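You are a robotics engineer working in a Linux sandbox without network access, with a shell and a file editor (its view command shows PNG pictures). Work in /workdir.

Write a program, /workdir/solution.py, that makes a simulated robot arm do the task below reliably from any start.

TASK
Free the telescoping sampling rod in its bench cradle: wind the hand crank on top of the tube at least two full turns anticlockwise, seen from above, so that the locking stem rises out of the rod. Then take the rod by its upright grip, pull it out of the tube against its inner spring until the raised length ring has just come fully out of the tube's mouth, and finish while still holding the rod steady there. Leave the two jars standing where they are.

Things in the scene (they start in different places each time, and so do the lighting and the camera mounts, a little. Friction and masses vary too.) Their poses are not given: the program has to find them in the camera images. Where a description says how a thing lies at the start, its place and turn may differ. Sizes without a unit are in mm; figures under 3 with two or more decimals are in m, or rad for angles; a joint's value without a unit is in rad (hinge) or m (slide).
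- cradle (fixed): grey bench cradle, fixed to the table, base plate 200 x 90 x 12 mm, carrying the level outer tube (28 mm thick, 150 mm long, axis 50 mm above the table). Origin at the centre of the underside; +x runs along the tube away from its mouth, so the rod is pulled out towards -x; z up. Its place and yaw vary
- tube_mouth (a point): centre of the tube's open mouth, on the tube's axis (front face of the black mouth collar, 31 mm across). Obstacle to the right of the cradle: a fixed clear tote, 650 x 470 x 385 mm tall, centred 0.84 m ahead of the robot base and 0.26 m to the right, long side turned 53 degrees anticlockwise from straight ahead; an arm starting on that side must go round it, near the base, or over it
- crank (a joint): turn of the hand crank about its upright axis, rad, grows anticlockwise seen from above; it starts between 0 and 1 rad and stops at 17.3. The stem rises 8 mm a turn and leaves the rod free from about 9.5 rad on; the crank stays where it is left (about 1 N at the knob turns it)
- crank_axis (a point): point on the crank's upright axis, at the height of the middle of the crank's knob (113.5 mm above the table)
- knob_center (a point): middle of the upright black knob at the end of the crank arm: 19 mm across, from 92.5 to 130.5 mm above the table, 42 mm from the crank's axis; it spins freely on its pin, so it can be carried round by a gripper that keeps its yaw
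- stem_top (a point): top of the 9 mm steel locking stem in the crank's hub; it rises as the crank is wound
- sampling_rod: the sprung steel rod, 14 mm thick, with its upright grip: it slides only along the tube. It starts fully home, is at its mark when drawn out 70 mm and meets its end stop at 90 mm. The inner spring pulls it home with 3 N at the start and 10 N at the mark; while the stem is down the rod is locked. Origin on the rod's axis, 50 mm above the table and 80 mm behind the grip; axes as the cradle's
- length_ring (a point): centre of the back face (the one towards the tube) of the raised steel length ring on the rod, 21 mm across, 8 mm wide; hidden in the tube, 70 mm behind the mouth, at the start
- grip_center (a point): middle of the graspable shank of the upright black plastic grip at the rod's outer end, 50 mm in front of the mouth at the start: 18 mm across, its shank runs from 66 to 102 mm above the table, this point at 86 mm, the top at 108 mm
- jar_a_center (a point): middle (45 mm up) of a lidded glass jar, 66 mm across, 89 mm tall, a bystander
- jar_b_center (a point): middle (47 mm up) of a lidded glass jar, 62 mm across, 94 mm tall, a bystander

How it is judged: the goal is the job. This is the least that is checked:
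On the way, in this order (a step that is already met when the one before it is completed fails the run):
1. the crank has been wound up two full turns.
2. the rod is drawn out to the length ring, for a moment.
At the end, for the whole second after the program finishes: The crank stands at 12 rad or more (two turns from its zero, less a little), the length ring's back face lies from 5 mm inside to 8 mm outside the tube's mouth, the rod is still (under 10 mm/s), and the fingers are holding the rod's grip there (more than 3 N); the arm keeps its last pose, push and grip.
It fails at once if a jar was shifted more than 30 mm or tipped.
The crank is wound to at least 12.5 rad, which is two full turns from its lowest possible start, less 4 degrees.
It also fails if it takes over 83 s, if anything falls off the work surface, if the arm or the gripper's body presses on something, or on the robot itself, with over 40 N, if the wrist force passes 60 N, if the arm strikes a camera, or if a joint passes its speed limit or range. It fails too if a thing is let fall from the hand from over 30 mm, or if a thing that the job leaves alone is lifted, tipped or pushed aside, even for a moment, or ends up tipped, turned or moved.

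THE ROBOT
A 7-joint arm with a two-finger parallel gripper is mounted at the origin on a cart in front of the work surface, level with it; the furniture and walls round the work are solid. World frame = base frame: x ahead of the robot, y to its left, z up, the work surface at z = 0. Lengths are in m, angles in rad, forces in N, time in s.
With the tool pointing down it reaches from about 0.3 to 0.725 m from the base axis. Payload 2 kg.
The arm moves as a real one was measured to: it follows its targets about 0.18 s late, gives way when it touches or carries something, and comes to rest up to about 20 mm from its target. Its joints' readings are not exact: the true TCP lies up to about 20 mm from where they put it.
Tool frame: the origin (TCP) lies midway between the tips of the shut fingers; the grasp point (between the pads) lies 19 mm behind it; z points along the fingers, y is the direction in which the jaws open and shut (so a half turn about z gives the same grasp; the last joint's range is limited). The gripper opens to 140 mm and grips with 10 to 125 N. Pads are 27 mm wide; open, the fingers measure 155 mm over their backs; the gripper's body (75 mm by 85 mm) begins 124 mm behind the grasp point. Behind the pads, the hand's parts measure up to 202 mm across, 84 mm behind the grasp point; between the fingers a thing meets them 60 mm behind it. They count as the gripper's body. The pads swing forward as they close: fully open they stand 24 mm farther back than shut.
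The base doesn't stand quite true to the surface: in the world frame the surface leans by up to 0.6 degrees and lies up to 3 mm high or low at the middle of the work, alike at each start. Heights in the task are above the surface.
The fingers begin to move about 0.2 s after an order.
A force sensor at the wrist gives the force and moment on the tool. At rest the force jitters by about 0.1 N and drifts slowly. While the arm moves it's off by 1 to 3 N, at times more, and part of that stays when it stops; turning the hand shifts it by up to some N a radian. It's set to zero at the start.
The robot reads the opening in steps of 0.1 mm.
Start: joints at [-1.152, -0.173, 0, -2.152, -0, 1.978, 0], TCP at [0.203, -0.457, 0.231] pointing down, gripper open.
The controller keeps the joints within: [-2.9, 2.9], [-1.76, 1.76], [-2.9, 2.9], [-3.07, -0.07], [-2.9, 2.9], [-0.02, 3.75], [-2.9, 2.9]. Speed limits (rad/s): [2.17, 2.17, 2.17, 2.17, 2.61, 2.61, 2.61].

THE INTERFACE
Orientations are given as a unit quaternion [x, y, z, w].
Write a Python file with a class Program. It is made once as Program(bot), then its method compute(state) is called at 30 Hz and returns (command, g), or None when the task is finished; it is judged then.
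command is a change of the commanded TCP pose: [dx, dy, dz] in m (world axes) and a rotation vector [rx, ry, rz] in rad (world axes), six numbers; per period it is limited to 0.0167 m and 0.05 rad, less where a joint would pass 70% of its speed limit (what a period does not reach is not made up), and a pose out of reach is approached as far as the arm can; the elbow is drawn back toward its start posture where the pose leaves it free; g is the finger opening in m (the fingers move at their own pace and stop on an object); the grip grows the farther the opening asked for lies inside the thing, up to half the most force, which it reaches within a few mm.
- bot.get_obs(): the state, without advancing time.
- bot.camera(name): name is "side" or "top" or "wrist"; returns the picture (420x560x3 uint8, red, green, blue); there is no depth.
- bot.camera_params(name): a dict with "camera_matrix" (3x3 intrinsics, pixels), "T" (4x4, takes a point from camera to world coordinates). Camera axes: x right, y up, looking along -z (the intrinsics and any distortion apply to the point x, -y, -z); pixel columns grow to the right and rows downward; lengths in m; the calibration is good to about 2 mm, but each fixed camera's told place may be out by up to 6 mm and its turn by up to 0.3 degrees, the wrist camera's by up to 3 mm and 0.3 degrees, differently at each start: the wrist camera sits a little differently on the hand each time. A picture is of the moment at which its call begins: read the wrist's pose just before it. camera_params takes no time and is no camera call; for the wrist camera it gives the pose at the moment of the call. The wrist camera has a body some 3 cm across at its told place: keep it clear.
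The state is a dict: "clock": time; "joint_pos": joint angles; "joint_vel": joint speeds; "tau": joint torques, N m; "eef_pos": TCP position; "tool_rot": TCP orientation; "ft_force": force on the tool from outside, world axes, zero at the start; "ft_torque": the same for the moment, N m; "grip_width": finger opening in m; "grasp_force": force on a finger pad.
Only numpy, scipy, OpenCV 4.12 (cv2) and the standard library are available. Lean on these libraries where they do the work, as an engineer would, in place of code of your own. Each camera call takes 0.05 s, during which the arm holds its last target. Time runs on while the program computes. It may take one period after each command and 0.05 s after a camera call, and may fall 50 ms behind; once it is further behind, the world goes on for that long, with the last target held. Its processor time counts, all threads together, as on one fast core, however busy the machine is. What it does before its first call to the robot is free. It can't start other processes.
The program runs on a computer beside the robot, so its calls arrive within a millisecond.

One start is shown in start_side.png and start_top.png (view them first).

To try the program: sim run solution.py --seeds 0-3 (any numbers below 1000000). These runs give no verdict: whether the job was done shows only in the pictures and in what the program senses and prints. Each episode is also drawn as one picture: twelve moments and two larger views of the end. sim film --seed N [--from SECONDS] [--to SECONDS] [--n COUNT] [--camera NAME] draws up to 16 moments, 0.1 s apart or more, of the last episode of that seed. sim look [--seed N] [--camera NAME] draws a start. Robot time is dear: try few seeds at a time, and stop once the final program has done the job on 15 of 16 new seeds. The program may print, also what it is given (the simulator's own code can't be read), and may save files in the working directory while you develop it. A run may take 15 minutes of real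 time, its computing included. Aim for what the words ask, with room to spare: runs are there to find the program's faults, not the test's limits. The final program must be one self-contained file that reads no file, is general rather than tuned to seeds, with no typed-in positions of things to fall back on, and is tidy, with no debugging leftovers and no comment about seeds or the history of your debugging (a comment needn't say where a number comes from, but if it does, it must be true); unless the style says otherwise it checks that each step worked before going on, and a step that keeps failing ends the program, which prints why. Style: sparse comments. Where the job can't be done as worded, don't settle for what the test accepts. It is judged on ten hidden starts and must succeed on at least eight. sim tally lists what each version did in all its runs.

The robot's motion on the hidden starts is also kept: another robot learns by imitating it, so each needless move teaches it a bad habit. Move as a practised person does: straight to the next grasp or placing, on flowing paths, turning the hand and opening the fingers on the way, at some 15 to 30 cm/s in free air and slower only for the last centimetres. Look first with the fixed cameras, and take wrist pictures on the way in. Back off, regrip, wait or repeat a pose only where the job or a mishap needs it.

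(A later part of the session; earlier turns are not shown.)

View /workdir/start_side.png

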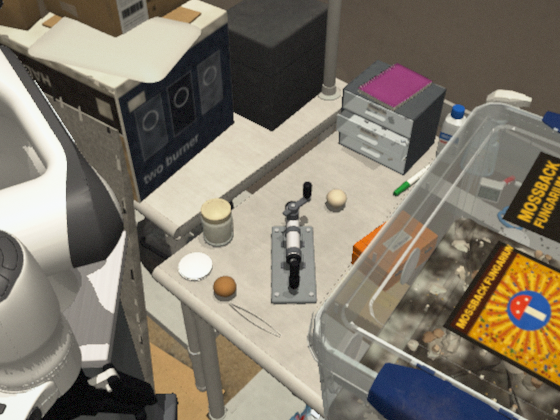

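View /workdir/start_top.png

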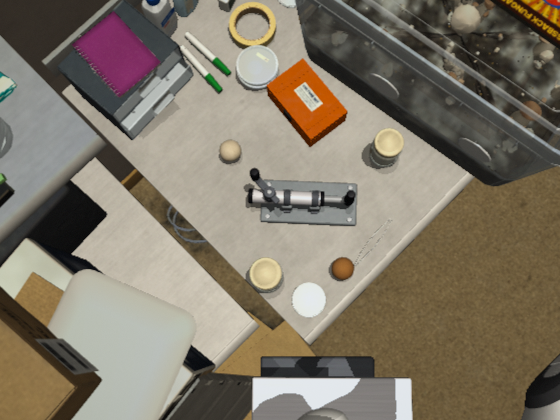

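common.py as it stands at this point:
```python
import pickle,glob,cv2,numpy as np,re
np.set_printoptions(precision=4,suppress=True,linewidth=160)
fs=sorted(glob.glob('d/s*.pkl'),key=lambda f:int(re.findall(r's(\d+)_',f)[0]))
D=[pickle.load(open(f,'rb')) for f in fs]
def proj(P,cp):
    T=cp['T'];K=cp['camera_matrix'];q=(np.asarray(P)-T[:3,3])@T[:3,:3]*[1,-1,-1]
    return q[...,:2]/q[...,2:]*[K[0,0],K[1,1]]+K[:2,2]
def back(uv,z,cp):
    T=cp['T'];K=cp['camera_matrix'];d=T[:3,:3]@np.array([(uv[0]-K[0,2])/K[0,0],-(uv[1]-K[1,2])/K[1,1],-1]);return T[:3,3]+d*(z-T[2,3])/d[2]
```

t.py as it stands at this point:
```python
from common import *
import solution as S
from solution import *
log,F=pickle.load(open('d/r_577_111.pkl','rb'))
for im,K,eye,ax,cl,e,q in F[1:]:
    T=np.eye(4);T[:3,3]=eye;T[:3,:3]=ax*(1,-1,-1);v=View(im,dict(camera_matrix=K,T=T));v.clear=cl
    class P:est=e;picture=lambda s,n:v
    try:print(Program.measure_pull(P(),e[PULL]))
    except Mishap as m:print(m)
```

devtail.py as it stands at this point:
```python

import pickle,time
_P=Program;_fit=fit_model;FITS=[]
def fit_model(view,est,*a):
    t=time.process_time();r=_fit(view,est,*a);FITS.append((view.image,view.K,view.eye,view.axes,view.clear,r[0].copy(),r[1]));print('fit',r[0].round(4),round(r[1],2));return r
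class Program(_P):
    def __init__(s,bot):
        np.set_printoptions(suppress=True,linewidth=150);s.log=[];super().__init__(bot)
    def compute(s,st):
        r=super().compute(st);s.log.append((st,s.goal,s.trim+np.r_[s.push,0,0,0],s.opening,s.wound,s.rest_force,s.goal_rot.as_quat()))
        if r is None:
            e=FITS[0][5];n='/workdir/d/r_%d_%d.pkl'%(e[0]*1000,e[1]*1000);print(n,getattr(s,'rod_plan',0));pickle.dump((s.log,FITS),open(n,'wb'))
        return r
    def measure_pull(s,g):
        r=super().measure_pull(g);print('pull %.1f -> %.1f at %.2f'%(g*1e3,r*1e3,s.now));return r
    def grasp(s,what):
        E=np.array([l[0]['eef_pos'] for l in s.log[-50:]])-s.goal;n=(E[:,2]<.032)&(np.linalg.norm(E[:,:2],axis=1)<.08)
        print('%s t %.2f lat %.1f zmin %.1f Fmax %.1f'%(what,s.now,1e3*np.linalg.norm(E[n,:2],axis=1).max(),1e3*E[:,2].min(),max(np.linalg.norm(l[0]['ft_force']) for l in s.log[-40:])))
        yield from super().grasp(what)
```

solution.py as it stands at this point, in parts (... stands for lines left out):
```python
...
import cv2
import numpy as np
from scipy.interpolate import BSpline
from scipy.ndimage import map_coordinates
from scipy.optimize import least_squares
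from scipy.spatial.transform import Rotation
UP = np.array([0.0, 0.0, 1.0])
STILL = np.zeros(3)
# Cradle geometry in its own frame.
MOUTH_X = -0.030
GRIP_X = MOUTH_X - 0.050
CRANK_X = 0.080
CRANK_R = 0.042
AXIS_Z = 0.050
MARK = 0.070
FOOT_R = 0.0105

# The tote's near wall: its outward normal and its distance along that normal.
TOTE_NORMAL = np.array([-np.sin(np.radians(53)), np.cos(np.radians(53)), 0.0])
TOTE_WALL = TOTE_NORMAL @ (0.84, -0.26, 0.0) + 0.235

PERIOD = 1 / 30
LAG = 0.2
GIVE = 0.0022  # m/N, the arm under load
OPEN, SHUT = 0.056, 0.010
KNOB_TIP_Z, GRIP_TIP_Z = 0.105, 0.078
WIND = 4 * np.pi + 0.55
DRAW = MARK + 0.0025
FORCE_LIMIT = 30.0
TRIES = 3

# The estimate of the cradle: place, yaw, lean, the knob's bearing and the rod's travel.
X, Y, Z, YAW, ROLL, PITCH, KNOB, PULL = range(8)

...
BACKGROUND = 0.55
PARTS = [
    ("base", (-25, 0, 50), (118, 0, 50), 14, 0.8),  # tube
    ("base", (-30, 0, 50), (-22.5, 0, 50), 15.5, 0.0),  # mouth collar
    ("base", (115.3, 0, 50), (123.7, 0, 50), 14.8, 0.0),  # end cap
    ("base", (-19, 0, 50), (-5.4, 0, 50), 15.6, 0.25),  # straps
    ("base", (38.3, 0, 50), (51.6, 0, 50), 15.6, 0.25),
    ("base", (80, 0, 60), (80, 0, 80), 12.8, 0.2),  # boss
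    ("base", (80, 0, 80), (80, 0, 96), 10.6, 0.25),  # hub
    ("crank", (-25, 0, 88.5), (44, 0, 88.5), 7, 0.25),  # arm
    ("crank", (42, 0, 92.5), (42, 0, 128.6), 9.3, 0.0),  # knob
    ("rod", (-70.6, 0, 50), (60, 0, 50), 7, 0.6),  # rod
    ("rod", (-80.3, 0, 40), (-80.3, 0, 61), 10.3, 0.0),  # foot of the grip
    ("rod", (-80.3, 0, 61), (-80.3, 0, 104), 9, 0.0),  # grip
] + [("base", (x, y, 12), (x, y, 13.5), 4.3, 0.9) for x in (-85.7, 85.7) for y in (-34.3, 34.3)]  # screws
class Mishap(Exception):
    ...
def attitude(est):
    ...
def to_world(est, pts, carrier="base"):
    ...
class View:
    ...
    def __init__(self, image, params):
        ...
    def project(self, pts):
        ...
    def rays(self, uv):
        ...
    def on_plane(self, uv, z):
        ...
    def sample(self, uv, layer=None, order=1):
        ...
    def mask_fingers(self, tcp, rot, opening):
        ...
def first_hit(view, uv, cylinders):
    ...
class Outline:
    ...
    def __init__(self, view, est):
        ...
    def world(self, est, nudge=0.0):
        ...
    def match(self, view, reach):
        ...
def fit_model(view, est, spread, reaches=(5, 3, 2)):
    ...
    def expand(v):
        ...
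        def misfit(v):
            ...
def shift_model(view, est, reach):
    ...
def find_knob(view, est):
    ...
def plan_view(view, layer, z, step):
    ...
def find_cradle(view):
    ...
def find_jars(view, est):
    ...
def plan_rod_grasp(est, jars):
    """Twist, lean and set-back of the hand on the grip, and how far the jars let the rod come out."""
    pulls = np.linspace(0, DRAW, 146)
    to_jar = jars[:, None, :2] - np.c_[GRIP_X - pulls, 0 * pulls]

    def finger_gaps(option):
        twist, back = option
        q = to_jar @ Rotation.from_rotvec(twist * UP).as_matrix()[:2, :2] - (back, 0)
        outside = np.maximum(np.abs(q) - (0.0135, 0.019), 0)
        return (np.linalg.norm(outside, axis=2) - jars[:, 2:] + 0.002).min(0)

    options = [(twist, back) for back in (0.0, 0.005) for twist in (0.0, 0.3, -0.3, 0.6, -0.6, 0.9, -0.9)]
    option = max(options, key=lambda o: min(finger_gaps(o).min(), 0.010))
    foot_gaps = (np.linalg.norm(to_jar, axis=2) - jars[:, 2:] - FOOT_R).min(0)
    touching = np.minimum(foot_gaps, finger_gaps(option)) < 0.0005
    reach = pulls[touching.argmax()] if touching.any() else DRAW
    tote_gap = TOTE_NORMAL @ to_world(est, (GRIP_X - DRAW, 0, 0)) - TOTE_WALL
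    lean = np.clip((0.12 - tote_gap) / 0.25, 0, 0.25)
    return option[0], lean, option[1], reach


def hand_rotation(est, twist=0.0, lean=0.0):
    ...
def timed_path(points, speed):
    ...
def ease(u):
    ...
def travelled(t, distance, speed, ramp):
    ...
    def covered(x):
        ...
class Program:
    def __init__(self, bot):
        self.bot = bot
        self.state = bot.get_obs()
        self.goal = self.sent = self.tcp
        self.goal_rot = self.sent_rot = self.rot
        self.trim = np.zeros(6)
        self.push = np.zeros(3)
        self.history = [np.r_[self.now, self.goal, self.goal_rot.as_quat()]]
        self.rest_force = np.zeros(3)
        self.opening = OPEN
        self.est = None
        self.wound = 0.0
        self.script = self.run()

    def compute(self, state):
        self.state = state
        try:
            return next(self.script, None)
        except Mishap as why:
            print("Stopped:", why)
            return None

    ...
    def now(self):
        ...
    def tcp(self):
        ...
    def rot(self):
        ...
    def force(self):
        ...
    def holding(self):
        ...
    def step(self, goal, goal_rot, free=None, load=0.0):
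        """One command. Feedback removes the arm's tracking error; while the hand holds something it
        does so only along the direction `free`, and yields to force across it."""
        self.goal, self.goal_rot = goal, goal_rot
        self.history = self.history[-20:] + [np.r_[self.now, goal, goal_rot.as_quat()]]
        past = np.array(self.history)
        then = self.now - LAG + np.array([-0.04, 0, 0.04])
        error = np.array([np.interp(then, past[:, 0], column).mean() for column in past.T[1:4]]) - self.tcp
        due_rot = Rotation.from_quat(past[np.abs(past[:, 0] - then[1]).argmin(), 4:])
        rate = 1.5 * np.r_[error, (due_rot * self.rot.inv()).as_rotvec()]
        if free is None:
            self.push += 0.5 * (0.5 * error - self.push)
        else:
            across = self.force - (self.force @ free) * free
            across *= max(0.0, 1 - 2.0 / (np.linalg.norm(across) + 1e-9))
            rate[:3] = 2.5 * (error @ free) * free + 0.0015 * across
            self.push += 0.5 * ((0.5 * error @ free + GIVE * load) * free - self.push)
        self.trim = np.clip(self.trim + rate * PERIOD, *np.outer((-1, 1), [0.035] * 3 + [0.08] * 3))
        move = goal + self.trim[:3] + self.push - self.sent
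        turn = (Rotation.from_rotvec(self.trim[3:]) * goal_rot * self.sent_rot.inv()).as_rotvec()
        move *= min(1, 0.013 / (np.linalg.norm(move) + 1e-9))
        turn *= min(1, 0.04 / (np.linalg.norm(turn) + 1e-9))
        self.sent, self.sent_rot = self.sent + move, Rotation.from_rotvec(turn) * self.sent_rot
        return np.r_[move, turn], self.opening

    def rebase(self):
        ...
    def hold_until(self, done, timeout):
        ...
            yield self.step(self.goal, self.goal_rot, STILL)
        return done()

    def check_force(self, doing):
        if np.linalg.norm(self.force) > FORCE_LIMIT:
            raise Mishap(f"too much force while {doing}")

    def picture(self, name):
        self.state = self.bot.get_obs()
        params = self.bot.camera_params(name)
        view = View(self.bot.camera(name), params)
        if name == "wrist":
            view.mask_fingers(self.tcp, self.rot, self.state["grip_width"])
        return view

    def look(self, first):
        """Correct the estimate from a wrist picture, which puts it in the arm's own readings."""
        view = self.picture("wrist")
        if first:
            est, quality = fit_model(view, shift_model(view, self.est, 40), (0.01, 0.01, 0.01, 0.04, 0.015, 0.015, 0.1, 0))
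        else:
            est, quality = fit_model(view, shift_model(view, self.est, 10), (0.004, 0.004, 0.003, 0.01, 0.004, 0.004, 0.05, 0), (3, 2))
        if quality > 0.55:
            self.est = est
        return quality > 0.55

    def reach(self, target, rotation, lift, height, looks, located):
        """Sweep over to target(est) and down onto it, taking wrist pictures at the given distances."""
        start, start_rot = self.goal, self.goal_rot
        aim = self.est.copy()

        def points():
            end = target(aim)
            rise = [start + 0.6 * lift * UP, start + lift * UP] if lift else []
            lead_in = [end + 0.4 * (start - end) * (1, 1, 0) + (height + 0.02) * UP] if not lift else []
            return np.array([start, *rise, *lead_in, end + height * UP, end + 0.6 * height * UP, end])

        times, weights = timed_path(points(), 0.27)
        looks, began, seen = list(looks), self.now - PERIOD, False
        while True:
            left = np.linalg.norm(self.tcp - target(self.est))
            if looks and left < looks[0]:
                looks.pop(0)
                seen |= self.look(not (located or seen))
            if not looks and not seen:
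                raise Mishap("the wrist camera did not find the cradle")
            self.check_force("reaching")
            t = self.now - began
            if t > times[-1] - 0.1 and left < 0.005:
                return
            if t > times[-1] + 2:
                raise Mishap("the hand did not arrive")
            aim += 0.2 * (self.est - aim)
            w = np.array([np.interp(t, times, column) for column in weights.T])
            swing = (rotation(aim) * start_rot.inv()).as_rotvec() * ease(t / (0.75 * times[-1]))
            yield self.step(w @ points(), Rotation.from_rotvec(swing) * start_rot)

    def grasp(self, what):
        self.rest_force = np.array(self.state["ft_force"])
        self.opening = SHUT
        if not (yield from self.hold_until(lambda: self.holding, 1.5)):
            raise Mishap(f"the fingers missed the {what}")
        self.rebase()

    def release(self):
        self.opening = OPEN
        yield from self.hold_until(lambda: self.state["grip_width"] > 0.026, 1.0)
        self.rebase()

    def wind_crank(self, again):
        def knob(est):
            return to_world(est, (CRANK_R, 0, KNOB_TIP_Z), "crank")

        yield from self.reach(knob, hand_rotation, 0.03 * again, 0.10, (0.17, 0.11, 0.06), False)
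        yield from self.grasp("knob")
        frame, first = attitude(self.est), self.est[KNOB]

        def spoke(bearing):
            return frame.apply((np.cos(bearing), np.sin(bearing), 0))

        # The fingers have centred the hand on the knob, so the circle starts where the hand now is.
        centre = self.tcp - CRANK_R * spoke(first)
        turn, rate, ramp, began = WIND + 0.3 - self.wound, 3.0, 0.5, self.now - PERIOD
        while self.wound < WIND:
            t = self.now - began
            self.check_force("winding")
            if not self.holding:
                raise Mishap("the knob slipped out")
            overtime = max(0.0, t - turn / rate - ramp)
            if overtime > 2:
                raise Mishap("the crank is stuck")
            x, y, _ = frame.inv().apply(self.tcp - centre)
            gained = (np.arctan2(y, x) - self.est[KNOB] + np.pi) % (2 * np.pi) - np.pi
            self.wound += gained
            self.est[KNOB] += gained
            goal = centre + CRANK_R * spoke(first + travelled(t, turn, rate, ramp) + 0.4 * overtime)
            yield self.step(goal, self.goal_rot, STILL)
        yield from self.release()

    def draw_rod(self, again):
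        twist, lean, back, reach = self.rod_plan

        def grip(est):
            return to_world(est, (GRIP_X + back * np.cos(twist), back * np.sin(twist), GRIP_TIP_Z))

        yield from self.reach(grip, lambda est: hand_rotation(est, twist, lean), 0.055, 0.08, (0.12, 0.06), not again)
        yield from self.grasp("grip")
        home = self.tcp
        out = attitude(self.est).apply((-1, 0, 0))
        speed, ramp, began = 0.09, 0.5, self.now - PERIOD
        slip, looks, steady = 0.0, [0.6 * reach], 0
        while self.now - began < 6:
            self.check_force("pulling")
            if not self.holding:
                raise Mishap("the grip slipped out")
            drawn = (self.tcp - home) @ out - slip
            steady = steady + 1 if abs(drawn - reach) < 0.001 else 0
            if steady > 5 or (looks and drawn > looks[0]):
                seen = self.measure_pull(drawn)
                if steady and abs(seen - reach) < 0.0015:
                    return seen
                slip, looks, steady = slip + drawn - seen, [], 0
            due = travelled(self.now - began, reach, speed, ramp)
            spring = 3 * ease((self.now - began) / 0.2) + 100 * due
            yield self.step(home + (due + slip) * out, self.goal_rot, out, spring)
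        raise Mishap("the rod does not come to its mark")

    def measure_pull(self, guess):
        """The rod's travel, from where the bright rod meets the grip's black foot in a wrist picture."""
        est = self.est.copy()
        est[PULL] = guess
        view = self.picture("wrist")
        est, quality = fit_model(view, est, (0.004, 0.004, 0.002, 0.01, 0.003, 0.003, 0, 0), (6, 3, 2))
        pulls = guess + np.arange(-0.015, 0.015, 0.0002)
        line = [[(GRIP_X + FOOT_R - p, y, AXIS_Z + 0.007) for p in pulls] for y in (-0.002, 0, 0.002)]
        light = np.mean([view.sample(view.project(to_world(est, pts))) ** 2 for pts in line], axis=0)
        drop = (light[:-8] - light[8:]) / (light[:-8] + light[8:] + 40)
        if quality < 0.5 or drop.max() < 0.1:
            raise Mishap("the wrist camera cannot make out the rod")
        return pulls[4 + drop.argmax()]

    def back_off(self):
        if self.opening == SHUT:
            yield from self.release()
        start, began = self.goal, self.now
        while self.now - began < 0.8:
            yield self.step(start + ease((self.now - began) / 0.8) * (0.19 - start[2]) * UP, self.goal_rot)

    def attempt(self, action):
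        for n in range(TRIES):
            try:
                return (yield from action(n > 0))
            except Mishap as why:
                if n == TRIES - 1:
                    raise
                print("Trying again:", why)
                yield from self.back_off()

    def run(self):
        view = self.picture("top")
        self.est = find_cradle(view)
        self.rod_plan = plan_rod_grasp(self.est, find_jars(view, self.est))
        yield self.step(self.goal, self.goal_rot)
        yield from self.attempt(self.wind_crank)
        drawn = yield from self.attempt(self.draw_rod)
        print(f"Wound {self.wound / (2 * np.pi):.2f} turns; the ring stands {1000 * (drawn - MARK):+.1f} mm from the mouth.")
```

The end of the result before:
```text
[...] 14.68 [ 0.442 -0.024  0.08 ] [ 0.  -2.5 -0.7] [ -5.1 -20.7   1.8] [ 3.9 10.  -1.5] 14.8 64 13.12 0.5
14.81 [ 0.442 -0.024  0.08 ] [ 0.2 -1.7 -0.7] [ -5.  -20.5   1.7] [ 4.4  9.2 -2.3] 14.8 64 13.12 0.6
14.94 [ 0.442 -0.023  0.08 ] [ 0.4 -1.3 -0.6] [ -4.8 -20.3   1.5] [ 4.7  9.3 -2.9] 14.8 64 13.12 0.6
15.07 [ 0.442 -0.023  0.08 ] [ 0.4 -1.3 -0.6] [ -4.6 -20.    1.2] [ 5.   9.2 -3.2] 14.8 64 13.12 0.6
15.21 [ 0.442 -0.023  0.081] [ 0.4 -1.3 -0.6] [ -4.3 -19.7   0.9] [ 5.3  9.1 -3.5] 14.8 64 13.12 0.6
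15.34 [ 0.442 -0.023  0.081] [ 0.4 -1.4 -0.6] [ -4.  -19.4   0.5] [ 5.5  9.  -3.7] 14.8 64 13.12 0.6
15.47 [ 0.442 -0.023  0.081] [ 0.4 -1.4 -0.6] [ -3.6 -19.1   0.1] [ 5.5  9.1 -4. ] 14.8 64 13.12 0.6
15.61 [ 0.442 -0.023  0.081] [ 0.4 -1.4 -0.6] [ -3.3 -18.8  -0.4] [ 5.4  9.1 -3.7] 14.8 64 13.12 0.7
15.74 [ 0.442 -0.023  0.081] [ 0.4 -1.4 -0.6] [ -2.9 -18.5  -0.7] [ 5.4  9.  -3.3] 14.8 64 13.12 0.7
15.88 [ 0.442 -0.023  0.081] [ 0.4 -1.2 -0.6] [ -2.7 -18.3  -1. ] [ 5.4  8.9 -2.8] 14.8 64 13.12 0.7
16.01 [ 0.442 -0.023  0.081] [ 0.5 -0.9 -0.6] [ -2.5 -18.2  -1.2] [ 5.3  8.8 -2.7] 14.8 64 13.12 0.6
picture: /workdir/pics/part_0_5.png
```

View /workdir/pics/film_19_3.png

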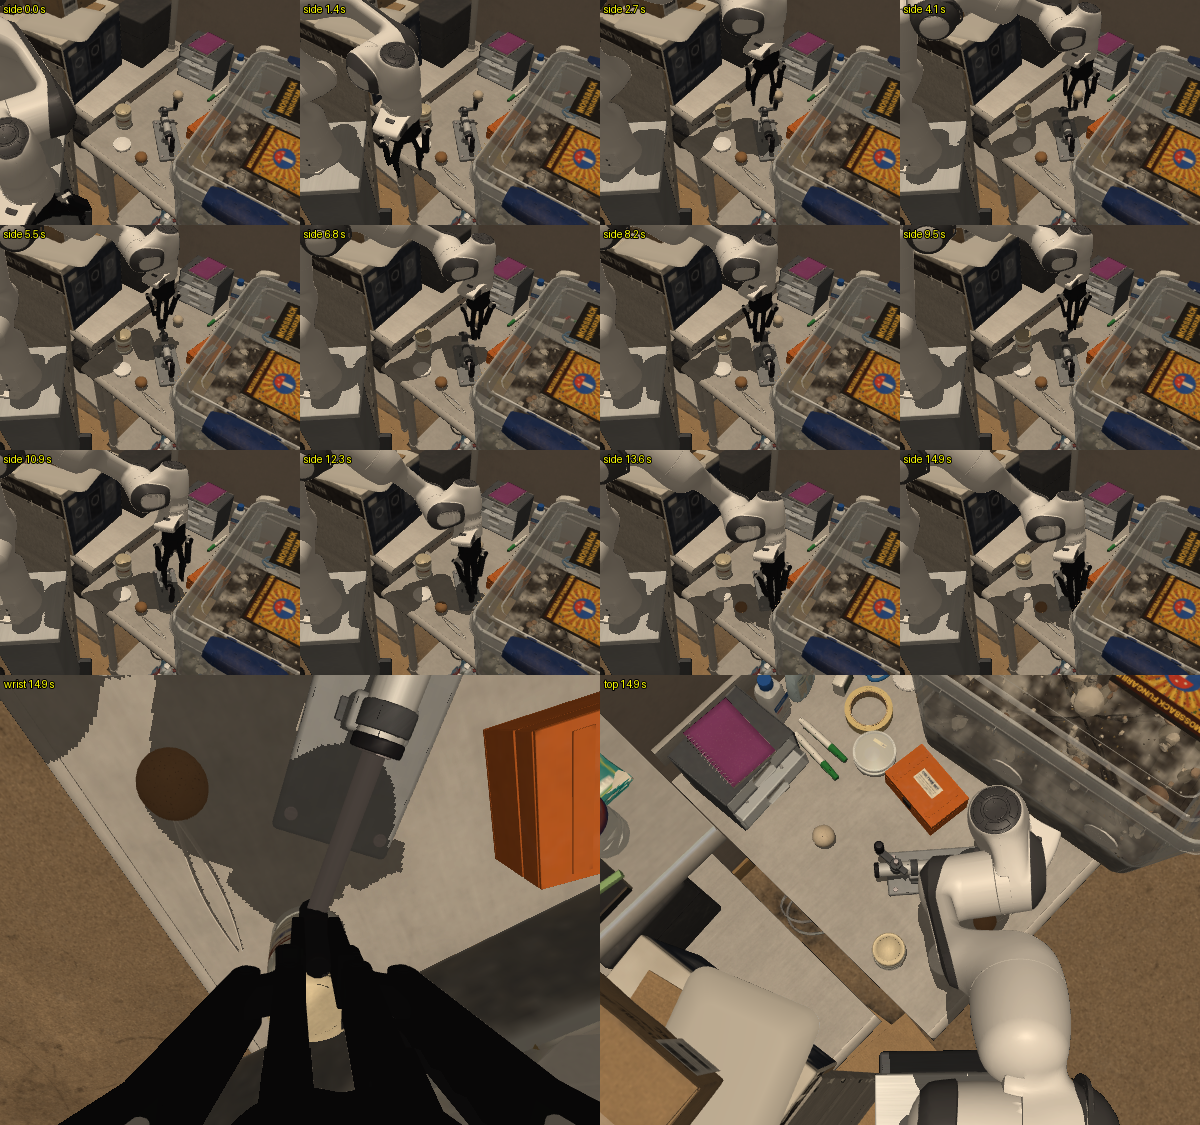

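```bash
cd /workdir; python3 - <<'E'
s=open('solution.py').read()
def rep(a,b):
    global s
    assert s.count(a)==1,a
    s=s.replace(a,b)
def between(a,b,new):
    global s
    i=s.index(a);j=s.index(b,i) if b else len(s);s=s[:i]+new+s[j:]
rep("0.105, 0.078\nWIND = 4 * np.pi + 0.55\nDRAW = MARK + 0.0025","0.109, 0.079\nDRAW = MARK + 0.002")
rep("np.linspace(0, DRAW, 146)","np.linspace(0, DRAW, 145)")
rep("(0.5 * error - self.push)","(0.4 * error - self.push)")
rep("rate[:3] = 2.5 *","rate[:3] = 2.2 *")
rep("self.est, 40)","self.est, 50)")
rep("        self.wound = 0.0\n","        self.rod_plan = None\n        self.first_bearing = None\n")
between("    def reach(","    def grasp(",'''    def reach(self, target, rotation, via, looks, located):
        """Sweep through via(start, end) onto target(est), taking wrist pictures at the given distances."""
        start, start_rot = self.goal, self.goal_rot
        aim = self.est.copy()

        def points():
            return np.array([start, *via(start, target(aim)), target(aim)])

        times, weights = timed_path(points(), 0.27)
        looks, began, seen = list(looks), self.now - PERIOD, False
        while True:
            left = self.tcp - target(self.est)
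            if looks and np.linalg.norm(left) < looks[0]:
                looks.pop(0)
                seen |= self.look(not (located or seen))
            if not (looks or seen):
                raise Mishap("the wrist camera did not find the cradle")
            self.check_force("reaching")
            t = self.now - began
            if t > times[-1] - 0.1 and np.linalg.norm(left[:2]) < 0.0065 and abs(left[2]) < 0.007:
                return
            if t > times[-1] + 2:
                raise Mishap("the hand did not arrive")
            aim += 0.2 * (self.est - aim)
            w = np.array([np.interp(t, times, column) for column in weights.T])
            swing = (rotation(aim) * start_rot.inv()).as_rotvec() * ease(t / (0.7 * times[-1]))
            yield self.step(w @ points(), Rotation.from_rotvec(swing) * start_rot)

    def glide(self, end, duration, free=None):
        start, began = self.goal, self.now
        while self.now - began < duration + LAG:
            yield self.step(start + ease((self.now - began) / duration) * (end - start), self.goal_rot, free)

''')
between("    def wind_crank(",None,'''    def wind_crank(self, again):
        def knob(est):
            return to_world(est, (CRANK_R, 0, KNOB_TIP_Z), "crank")

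        def via(start, end):
            return end + 0.4 * (start - end) * (1, 1, 0) + 0.115 * UP, end + 0.095 * UP, end + 0.057 * UP

        yield from self.reach(knob, hand_rotation, via, (0.17, 0.11, 0.06), False)
        yield from self.grasp("knob")
        frame, first = attitude(self.est), self.est[KNOB]
        if self.first_bearing is None:
            self.first_bearing = first
        # Ending in line with the tube lets the raised stem pass between the open fingers afterwards.
        last = 4 * np.pi + max(self.first_bearing + 0.4, -0.05)

        def spoke(bearing):
            return frame.apply((np.cos(bearing), np.sin(bearing), 0))

        # The fingers have centred the hand on the knob, so the circle starts where the hand now is.
        centre = self.tcp - CRANK_R * spoke(first)
        turn, rate, ramp, began = last + 0.25 - first, 3.0, 0.5, self.now - PERIOD
        while self.est[KNOB] < last:
            t = self.now - began
            self.check_hold("knob")
            overtime = max(0.0, t - turn / rate - ramp)
            if overtime > 2:
                raise Mishap("the crank is stuck")
            x, y, _ = frame.inv().apply(self.tcp - centre)
            self.est[KNOB] += (np.arctan2(y, x) - self.est[KNOB] + np.pi) % (2 * np.pi) - np.pi
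            goal = centre + CRANK_R * spoke(first + travelled(t, turn, rate, ramp) + 0.4 * overtime)
            yield self.step(goal, self.goal_rot, STILL)
        yield from self.release()

    def draw_rod(self, again):
        twist, lean, back, travel = self.rod_plan

        def grip(est):
            return to_world(est, (GRIP_X + back * np.cos(twist), back * np.sin(twist), GRIP_TIP_Z))

        def via(start, end):
            return start + 0.15 * (end - start) * (1, 1, 0) + 0.04 * UP, end + 0.085 * UP, end + 0.045 * UP

        yield from self.reach(grip, lambda est: hand_rotation(est, twist, lean), via, (0.11, 0.055), not again)
        yield from self.grasp("grip")
        home, out = self.tcp, attitude(self.est).apply((-1, 0, 0))
        try:
            return (yield from self.pull(home, out, travel))
        except Mishap:
            if self.holding:
                yield from self.glide(home, 1.0, out)
            raise

    def pull(self, home, out, travel):
        speed = 0.09 if travel == DRAW else 0.045
        slip, looked, recent, began = 0.0, False, [], self.now - PERIOD
        while self.now - began < 7:
            self.check_hold("grip")
            drawn = (self.tcp - home) @ out - slip
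            recent = recent[-6:] + [drawn]
            settled = -0.0008 < drawn - travel < 0.0025 and np.ptp(recent) < 0.001
            if settled or (not looked and drawn > 0.6 * travel):
                seen = self.measure_pull(drawn)
                if settled and -0.0012 < seen - travel < 0.003:
                    return seen
                slip, looked = slip + drawn - seen, True
            due = travelled(self.now - began, travel, speed, 0.5)
            spring = 3 * ease((self.now - began) / 0.2) + 7 * due / MARK
            yield self.step(home + (due + slip) * out, self.goal_rot, out, spring)
        raise Mishap("the rod does not come to its mark")

    def measure_pull(self, guess):
        """The rod's travel, from where the bright rod meets the grip's black foot in a wrist picture."""
        est = self.est.copy()
        est[PULL] = guess
        view = self.picture("wrist")
        est, quality = fit_model(view, est, (0.004, 0.004, 0.002, 0.01, 0.003, 0.003, 0, 0), (6, 3, 2))
        pulls = guess + np.arange(-0.008, 0.008, 0.0002)
        lines = [[(FOOT_EDGE_X - p, y, AXIS_Z + 0.007) for p in pulls] for y in (-0.002, 0, 0.002)]
        light = np.mean([view.sample(view.project(to_world(est, pts))) ** 2 for pts in lines], axis=0)
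        drop = (light[:-8] - light[8:]) / (light[:-8] + light[8:] + 40)
        if quality > 0.5 and drop.max() > 0.1:
            return pulls[4 + drop.argmax()]
        if np.linalg.norm(self.force) < 4:
            raise Mishap("the rod can neither be seen nor felt")
        return guess

    def attempt(self, action):
        for n in range(TRIES):
            try:
                return (yield from action(n > 0))
            except Mishap as why:
                if n == TRIES - 1:
                    raise
                print("Trying again:", why)
                yield from self.release()
                yield from self.glide(np.r_[self.goal[:2], 0.19], 0.8)

    def run(self):
        view = self.picture("top")
        self.est = find_cradle(view)
        self.rod_plan = plan_rod_grasp(self.est, find_jars(view, self.est))
        yield self.step(self.goal, self.goal_rot)
        yield from self.attempt(self.wind_crank)
        turns = (self.est[KNOB] - self.first_bearing) / (2 * np.pi)
        drawn = yield from self.attempt(self.draw_rod)
        if drawn < MARK:
            raise Mishap(f"a jar stands in the rod's way; holding it {1000 * (MARK - drawn):.1f} mm short of its mark")
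        print(f"Wound {turns:.2f} turns; holding the ring {1000 * (drawn - MARK):.1f} mm out of the mouth.")
''')
rep("FOOT_R = 0.0105\n","FOOT_R = 0.0103\nFOOT_EDGE_X = GRIP_X + 0.0095\n")
rep("    def picture(",'''    def check_hold(self, what):
        self.check_force(f"holding the {what}")
        if not self.holding:
            raise Mishap(f"the {what} slipped out")

    def picture(''')
rep("finger_gaps(option)) < 0.0005","finger_gaps(option)) < 0")
rep("    reach = pulls[touching","    travel = pulls[touching")
rep("option[1], reach","option[1], travel")
open('solution.py','w').write(s)
t=open('devtail.py').read()
i=t.index("    def compute");j=t.index("    def measure_pull")
t=t[:i]+'''    tail=None
    def compute(s,st):
        r=super().compute(st) if s.tail is None else None
        s.state=st;s.log.append((st,s.goal,s.trim+np.r_[s.push,0,0,0],s.opening,s.est[6],s.rest_force,s.goal_rot.as_quat()))
        if r is None:
            if s.tail is None:s.tail=[];s.t_end=s.now
            s.tail.append(s.tcp)
            if len(s.tail)<31:return np.zeros(6),s.opening
            T=np.array(s.tail);g=s.measure_pull(s.lastp);FITS[-1][5][7]=g
            L=[l[0] for l in s.log]
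            print('end %.1f s; drift %.1f mm, vmax %.1f mm/s, grasp %.0f, q7max %.2f, Fmax %.1f'%(s.t_end,1e3*np.linalg.norm(T[-1]-T[0]),1e4*np.linalg.norm(T[3:]-T[:-3],axis=1).max(),st['grasp_force'],max(l['joint_pos'][6] for l in L),max(np.linalg.norm(l['ft_force']) for l in L)),'q',[round(float(f[6]),2) for f in FITS])
            e=FITS[0][5];n='/workdir/d/r_%d_%d.pkl'%(e[0]*1000,e[1]*1000);print(n,np.round(s.rod_plan,3),'yaw %.0f'%np.degrees(e[3]));pickle.dump((s.log,FITS),open(n,'wb'))
        return r
'''+t[j:]
t=t.replace(";print('fit',r[0].round(4),round(r[1],2))","").replace("r=super().measure_pull(g);","r=s.lastp=super().measure_pull(g);")
open('devtail.py','w').write(t)
E
cat > t.py <<'E'
from common import *
import solution as S
from solution import *
log,F=pickle.load(open('d/r_552_27.pkl','rb'))
for im,K,eye,ax,cl,e,q in F[:6]:
    T=np.eye(4);T[:3,3]=eye;T[:3,:3]=ax*(1,-1,-1);v=View(im,dict(camera_matrix=K,T=T))
    v.eye=attitude(e).inv().apply(eye-e[:3])+[.6,0,-.002];v.axes=attitude(e).inv().as_matrix()@ax
    try:print(find_jars(v,np.array([.6,0,0,0,0,0,0,0.])).round(4).tolist())
    except Mishap as m:print(m)
E
python3 t.py; cat solution.py devtail.py > dev.py; sim run dev.py --seeds 4-6
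```

```text
[[0.107, 0.164, 0.032], [-0.1855, -0.0085, 0.0312]]
[[-0.184, -0.01, 0.0309], [0.1055, 0.161, 0.0328]]
the jars are not to be seen in the top picture
the jars are not to be seen in the top picture
the jars are not to be seen in the top picture
[[-0.184, -0.0085, 0.0311]]
seed 4: ran (16.31 s, 0.06 s of it while the program computed)
  peaks (forces smoothed over 0.04 s; joint_speed as a share of its limit): {'wrist_N': 10.81, 'joint_speed': 0.41}
  printed:
    knob t 4.26 lat 8.0 zmin 0.4 Fmax 3.4
    grip t 11.96 lat 9.7 zmin 7.3 Fmax 2.6
    pull 44.5 -> 43.5 at 13.22
    pull 74.3 -> 74.1 at 13.91
    Wound 2.15 turns; holding the ring 4.1 mm out of the mouth.
    pull 74.1 -> 73.5 at 14.96
    end 13.9 s; drift 1.2 mm, vmax 9.8 mm/s, grasp 63, q7max 2.41, Fmax 12.1 q [0.87, 0.93, 0.95, 0.82, 0.93, 0.89, 0.96, 0.96, 0.93]
    /workdir/d/r_473_132.pkl [0.    0.    0.    0.072] yaw 73
seed 5: stopped at 13.27 s: the arm or the gripper's body pressed on something with over 40 N (arm wrist1 on over_shelf_c1) (13.27 s, 0.07 s of it while the program computed)
  peaks (forces smoothed over 0.04 s; joint_speed as a share of its limit): {'wrist_N': 21.37, 'joint_speed': 0.35}
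  printed:
    knob t 4.78 lat 9.6 zmin -7.1 Fmax 2.1
    Trying again: the crank is stuck
seed 6: ran (16.77 s, 0.08 s of it while the program computed)
  peaks (forces smoothed over 0.04 s; joint_speed as a share of its limit): {'wrist_N': 10.51, 'joint_speed': 0.37}
  printed:
    knob t 4.82 lat 10.4 zmin -6.7 Fmax 2.7
    grip t 12.42 lat 8.9 zmin 6.5 Fmax 3.2
    pull 45.6 -> 45.0 at 13.72
    pull 72.6 -> 72.2 at 14.37
    Wound 2.09 turns; holding the ring 2.2 mm out of the mouth.
    pull 72.2 -> 71.0 at 15.42
    end 14.4 s; drift 1.4 mm, vmax 5.7 mm/s, grasp 63, q7max 2.25, Fmax 11.4 q [0.96, 0.96, 0.95, 0.91, 0.95, 0.95, 0.97, 0.92, 0.89]
    /workdir/d/r_532_151.pkl [0.    0.    0.    0.072] yaw 85
seed 4 drawn, picture: /workdir/pics/film_22_4.png
seed 5 drawn, picture: /workdir/pics/film_22_5.png
seed 6 drawn, picture: /workdir/pics/film_22_6.png
3 run
```

View /workdir/pics/film_22_5.png

```bash
cd /workdir; sim film --seed 5 --from 4.5 --to 13.2 --n 12 --camera top; python3 - <<'E'
from common import *
log,F=pickle.load(open('d/r_545_174.pkl','rb'))
for l in log[140:330:4]:print('%.2f'%l[0]['clock'],l[0]['eef_pos'].round(3),l[0]['joint_pos'].round(2),l[0]['tau'].round(1))
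E
```

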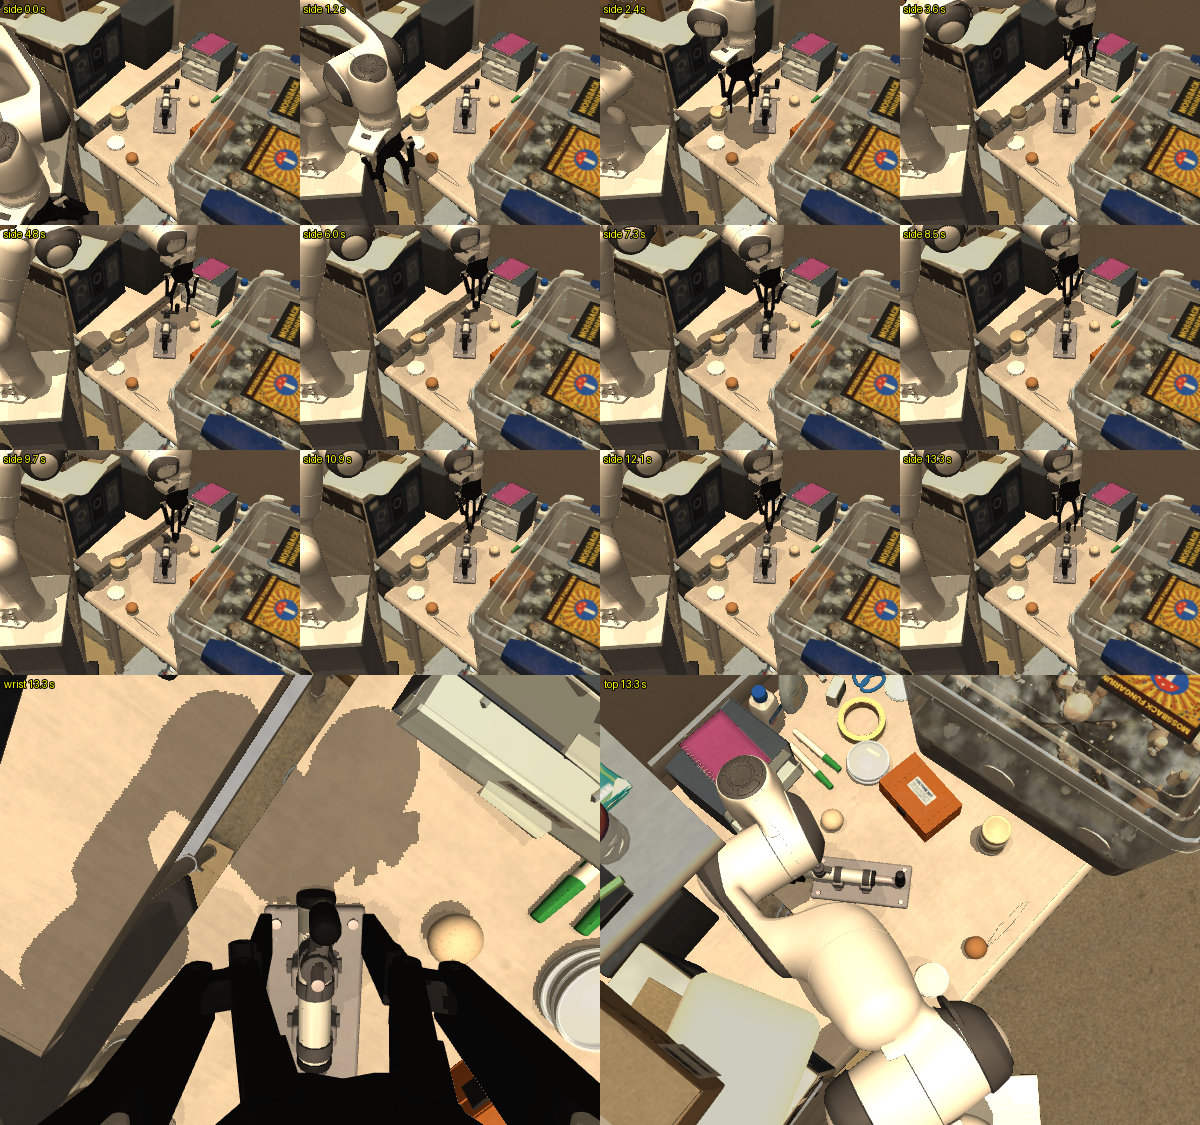

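```text
picture: /workdir/pics/part_1_5.png
4.94 [0.62  0.246 0.106] [ 0.11  0.44  0.33 -1.71 -0.2   2.13  2.28] [  1.  -45.2   4.7  22.6   1.4   3.5  -0.4]
5.08 [0.618 0.245 0.106] [ 0.12  0.43  0.31 -1.72 -0.2   2.14  2.28] [  0.7 -45.2   4.2  22.8   1.4   3.5  -0.5]
5.21 [0.618 0.245 0.106] [ 0.14  0.43  0.3  -1.72 -0.19  2.14  2.27] [  0.8 -45.5   4.1  23.1   1.5   3.6  -0.5]
5.34 [0.616 0.245 0.105] [ 0.15  0.42  0.28 -1.72 -0.18  2.14  2.26] [  0.3 -46.2   2.8  24.7  -0.2   4.9  -0.5]
5.47 [0.612 0.248 0.105] [ 0.16  0.42  0.27 -1.73 -0.16  2.14  2.25] [ -0.2 -44.8   2.6  23.    1.    3.8  -0.5]
5.61 [0.612 0.248 0.105] [ 0.17  0.41  0.26 -1.73 -0.16  2.14  2.25] [  0.3 -44.6   2.8  22.8   1.2   3.9  -0.4]
5.74 [0.612 0.248 0.105] [ 0.19  0.41  0.24 -1.74 -0.16  2.15  2.24] [  1.7 -44.5   3.8  23.    1.5   4.   -0.4]
5.88 [0.612 0.252 0.105] [ 0.21  0.41  0.23 -1.74 -0.16  2.15  2.24] [  2.9 -44.3   4.7  23.    1.7   3.6  -0. ]
6.01 [0.61  0.263 0.106] [ 0.23  0.41  0.22 -1.74 -0.15  2.16  2.24] [  2.9 -44.6   4.9  22.2   1.8   3.3   0.5]
6.14 [0.604 0.277 0.105] [ 0.26  0.41  0.22 -1.74 -0.15  2.16  2.25] [  2.1 -45.    4.   21.3   1.8   3.4   0.5]
6.28 [0.592 0.288 0.105] [ 0.28  0.39  0.21 -1.76 -0.14  2.17  2.27] [  1.  -44.3   3.   21.2   1.8   3.4   0.5]
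6.41 [0.578 0.294 0.105] [ 0.3   0.36  0.21 -1.81 -0.13  2.19  2.28] [  0.2 -43.2   1.9  21.1   1.6   3.    0.4]
6.54 [0.564 0.294 0.105] [ 0.31  0.32  0.2  -1.87 -0.11  2.21  2.29] [ -1.1 -41.9   0.2  20.9   1.1   2.7   0.4]
6.67 [0.55  0.289 0.105] [ 0.31  0.28  0.19 -1.93 -0.09  2.23  2.29] [ -2.6 -40.5  -1.9  21.3   0.6   2.9   0. ]
6.81 [0.537 0.278 0.105] [ 0.31  0.24  0.18 -1.98 -0.08  2.24  2.29] [ -3.7 -39.1  -3.1  22.2   0.3   3.5  -0.5]
6.94 [0.529 0.26  0.104] [ 0.31  0.21  0.16 -2.03 -0.07  2.24  2.28] [ -3.9 -38.   -2.7  23.2   0.5   3.9  -0.5]
7.08 [0.53  0.239 0.105] [ 0.31  0.19  0.13 -2.05 -0.07  2.24  2.25] [ -2.4 -37.8  -0.9  23.5   0.7   4.   -0.5]
7.21 [0.541 0.221 0.105] [ 0.3   0.19  0.11 -2.05 -0.07  2.25  2.22] [ -0.8 -37.6   0.2  24.4   0.8   3.2  -0.4]
7.34 [0.553 0.213 0.105] [ 0.29  0.2   0.1  -2.04 -0.07  2.26  2.19] [ -1.2 -37.7  -0.4  25.2   0.6   3.2  -0.4]
7.47 [0.566 0.21  0.105] [ 0.29  0.22  0.09 -2.01 -0.07  2.26  2.17] [  0.1 -38.3   1.1  26.2   0.7   2.8  -0.4]
7.61 [0.579 0.211 0.106] [ 0.29  0.26  0.08 -1.96 -0.07  2.25  2.17] [  2.2 -39.9   2.7  26.2   0.7   3.   -0.4]
7.74 [0.593 0.217 0.106] [ 0.29  0.3   0.08 -1.89 -0.07  2.23  2.17] [  4.3 -41.5   4.3  25.5   0.7   2.6  -0.3]
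7.88 [0.605 0.23  0.106] [ 0.3   0.34  0.08 -1.83 -0.07  2.21  2.17] [  4.7 -42.8   4.9  24.5   0.8   2.1   0.2]
8.01 [0.611 0.248 0.106] [ 0.33  0.37  0.08 -1.79 -0.07  2.2   2.17] [  3.9 -43.6   4.5  23.8   0.8   1.7   0.5]
8.14 [0.609 0.267 0.106] [ 0.35  0.39  0.08 -1.76 -0.07  2.19  2.19] [  2.3 -43.8   3.5  23.5   0.7   1.7   0.5]
8.28 [0.599 0.283 0.106] [ 0.38  0.39  0.08 -1.76 -0.07  2.18  2.22] [  1.1 -44.3   2.6  22.6   0.7   2.3   0.5]
8.41 [0.587 0.291 0.105] [ 0.4   0.38  0.08 -1.77 -0.07  2.17  2.24] [  1.5 -44.7   2.7  21.8   0.8   2.4   0.4]
8.54 [0.575 0.294 0.105] [ 0.41  0.36  0.08 -1.8  -0.07  2.17  2.25] [ -0.1 -44.6   1.2  20.8   0.9   2.6   0.4]
8.68 [0.563 0.294 0.105] [ 0.42  0.33  0.08 -1.85 -0.07  2.19  2.26] [ -2.2 -43.3  -1.1  20.8   0.8   2.3   0.4]
8.81 [0.549 0.288 0.105] [ 0.42  0.29  0.08 -1.91 -0.06  2.2   2.26] [ -4.2 -41.8  -3.4  21.4   0.4   2.7   0.2]
8.94 [0.536 0.276 0.105] [ 0.42  0.25  0.07 -1.96 -0.06  2.21  2.26] [ -5.4 -40.4  -4.3  22.5   0.2   3.4  -0.3]
9.07 [0.529 0.258 0.105] [ 0.41  0.22  0.06 -2.01 -0.05  2.21  2.26] [ -4.6 -39.2  -3.7  23.6   0.3   4.   -0.5]
9.21 [0.531 0.236 0.105] [ 0.4   0.2   0.04 -2.03 -0.05  2.21  2.23] [ -2.1 -38.9  -1.4  24.    0.6   4.1  -0.5]
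9.34 [0.544 0.219 0.105] [ 0.38  0.2   0.02 -2.03 -0.05  2.23  2.2 ] [ -0.3 -38.5   0.1  24.8   0.8   3.1  -0.4]
9.47 [0.557 0.212 0.105] [ 0.37  0.21  0.02 -2.02 -0.05  2.25  2.17] [ -0.9 -38.7  -0.6  25.8   0.7   3.3  -0.4]
9.61 [0.569 0.21  0.105] [ 0.36  0.24  0.01 -1.98 -0.05  2.25  2.16] [  0.6 -39.3   1.1  26.5   0.9   2.9  -0.4]
9.74 [0.584 0.213 0.106] [ 0.36  0.27  0.01 -1.93 -0.05  2.24  2.15] [  2.4 -40.8   2.8  26.2   0.9   2.9  -0.4]
9.88 [0.597 0.22  0.106] [ 0.36  0.31  0.01 -1.87 -0.05  2.22  2.15] [  3.7 -42.3   4.2  25.5   1.1   2.6  -0.2]
10.01 [0.608 0.234 0.106] [ 0.38  0.35  0.01 -1.82 -0.05  2.21  2.15] [  3.9 -43.4   4.5  24.6   1.2   2.1   0.3]
10.14 [0.612 0.251 0.106] [ 0.39  0.38  0.01 -1.78 -0.05  2.2   2.16] [  2.7 -44.1   3.5  24.1   1.2   1.8   0.5]
10.28 [0.609 0.266 0.106] [ 0.41  0.39  0.02 -1.76 -0.05  2.19  2.17] [  1.1 -44.2   2.3  24.6   1.2   1.7   0.5]
10.41 [0.606 0.273 0.106] [ 0.42  0.39  0.02 -1.76 -0.05  2.19  2.19] [  0.5 -44.    1.7  25.    1.3   1.7   0.4]
10.54 [0.605 0.275 0.106] [ 0.42  0.39  0.02 -1.76 -0.05  2.18  2.19] [  1.  -43.9   1.9  25.2   1.3   1.5   0.5]
10.68 [0.604 0.274 0.105] [ 0.43  0.39  0.02 -1.75 -0.05  2.18  2.2 ] [  1.  -44.8   1.7  25.9   1.4   2.    0.5]
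10.81 [0.603 0.274 0.104] [ 0.43  0.4   0.02 -1.75 -0.05  2.17  2.2 ] [  0.1 -45.6   0.7  26.4   1.5   1.9   0.5]
10.94 [0.602 0.273 0.104] [ 0.43  0.4   0.02 -1.75 -0.05  2.16  2.2 ] [ -0.2 -49.6   0.4  29.8   1.6   1.8   0.5]
11.07 [0.6   0.271 0.104] [ 0.43  0.4   0.02 -1.74 -0.05  2.15  2.2 ] [ -1.7 -57.7  -0.7  34.8   2.2   1.8   0.4]
11.21 [0.6   0.263 0.106] [ 0.43  0.4   0.01 -1.74 -0.07  2.14  2.2 ] [ -7.4 -65.3  -4.9  36.1   3.4   1.8   0.2]
```

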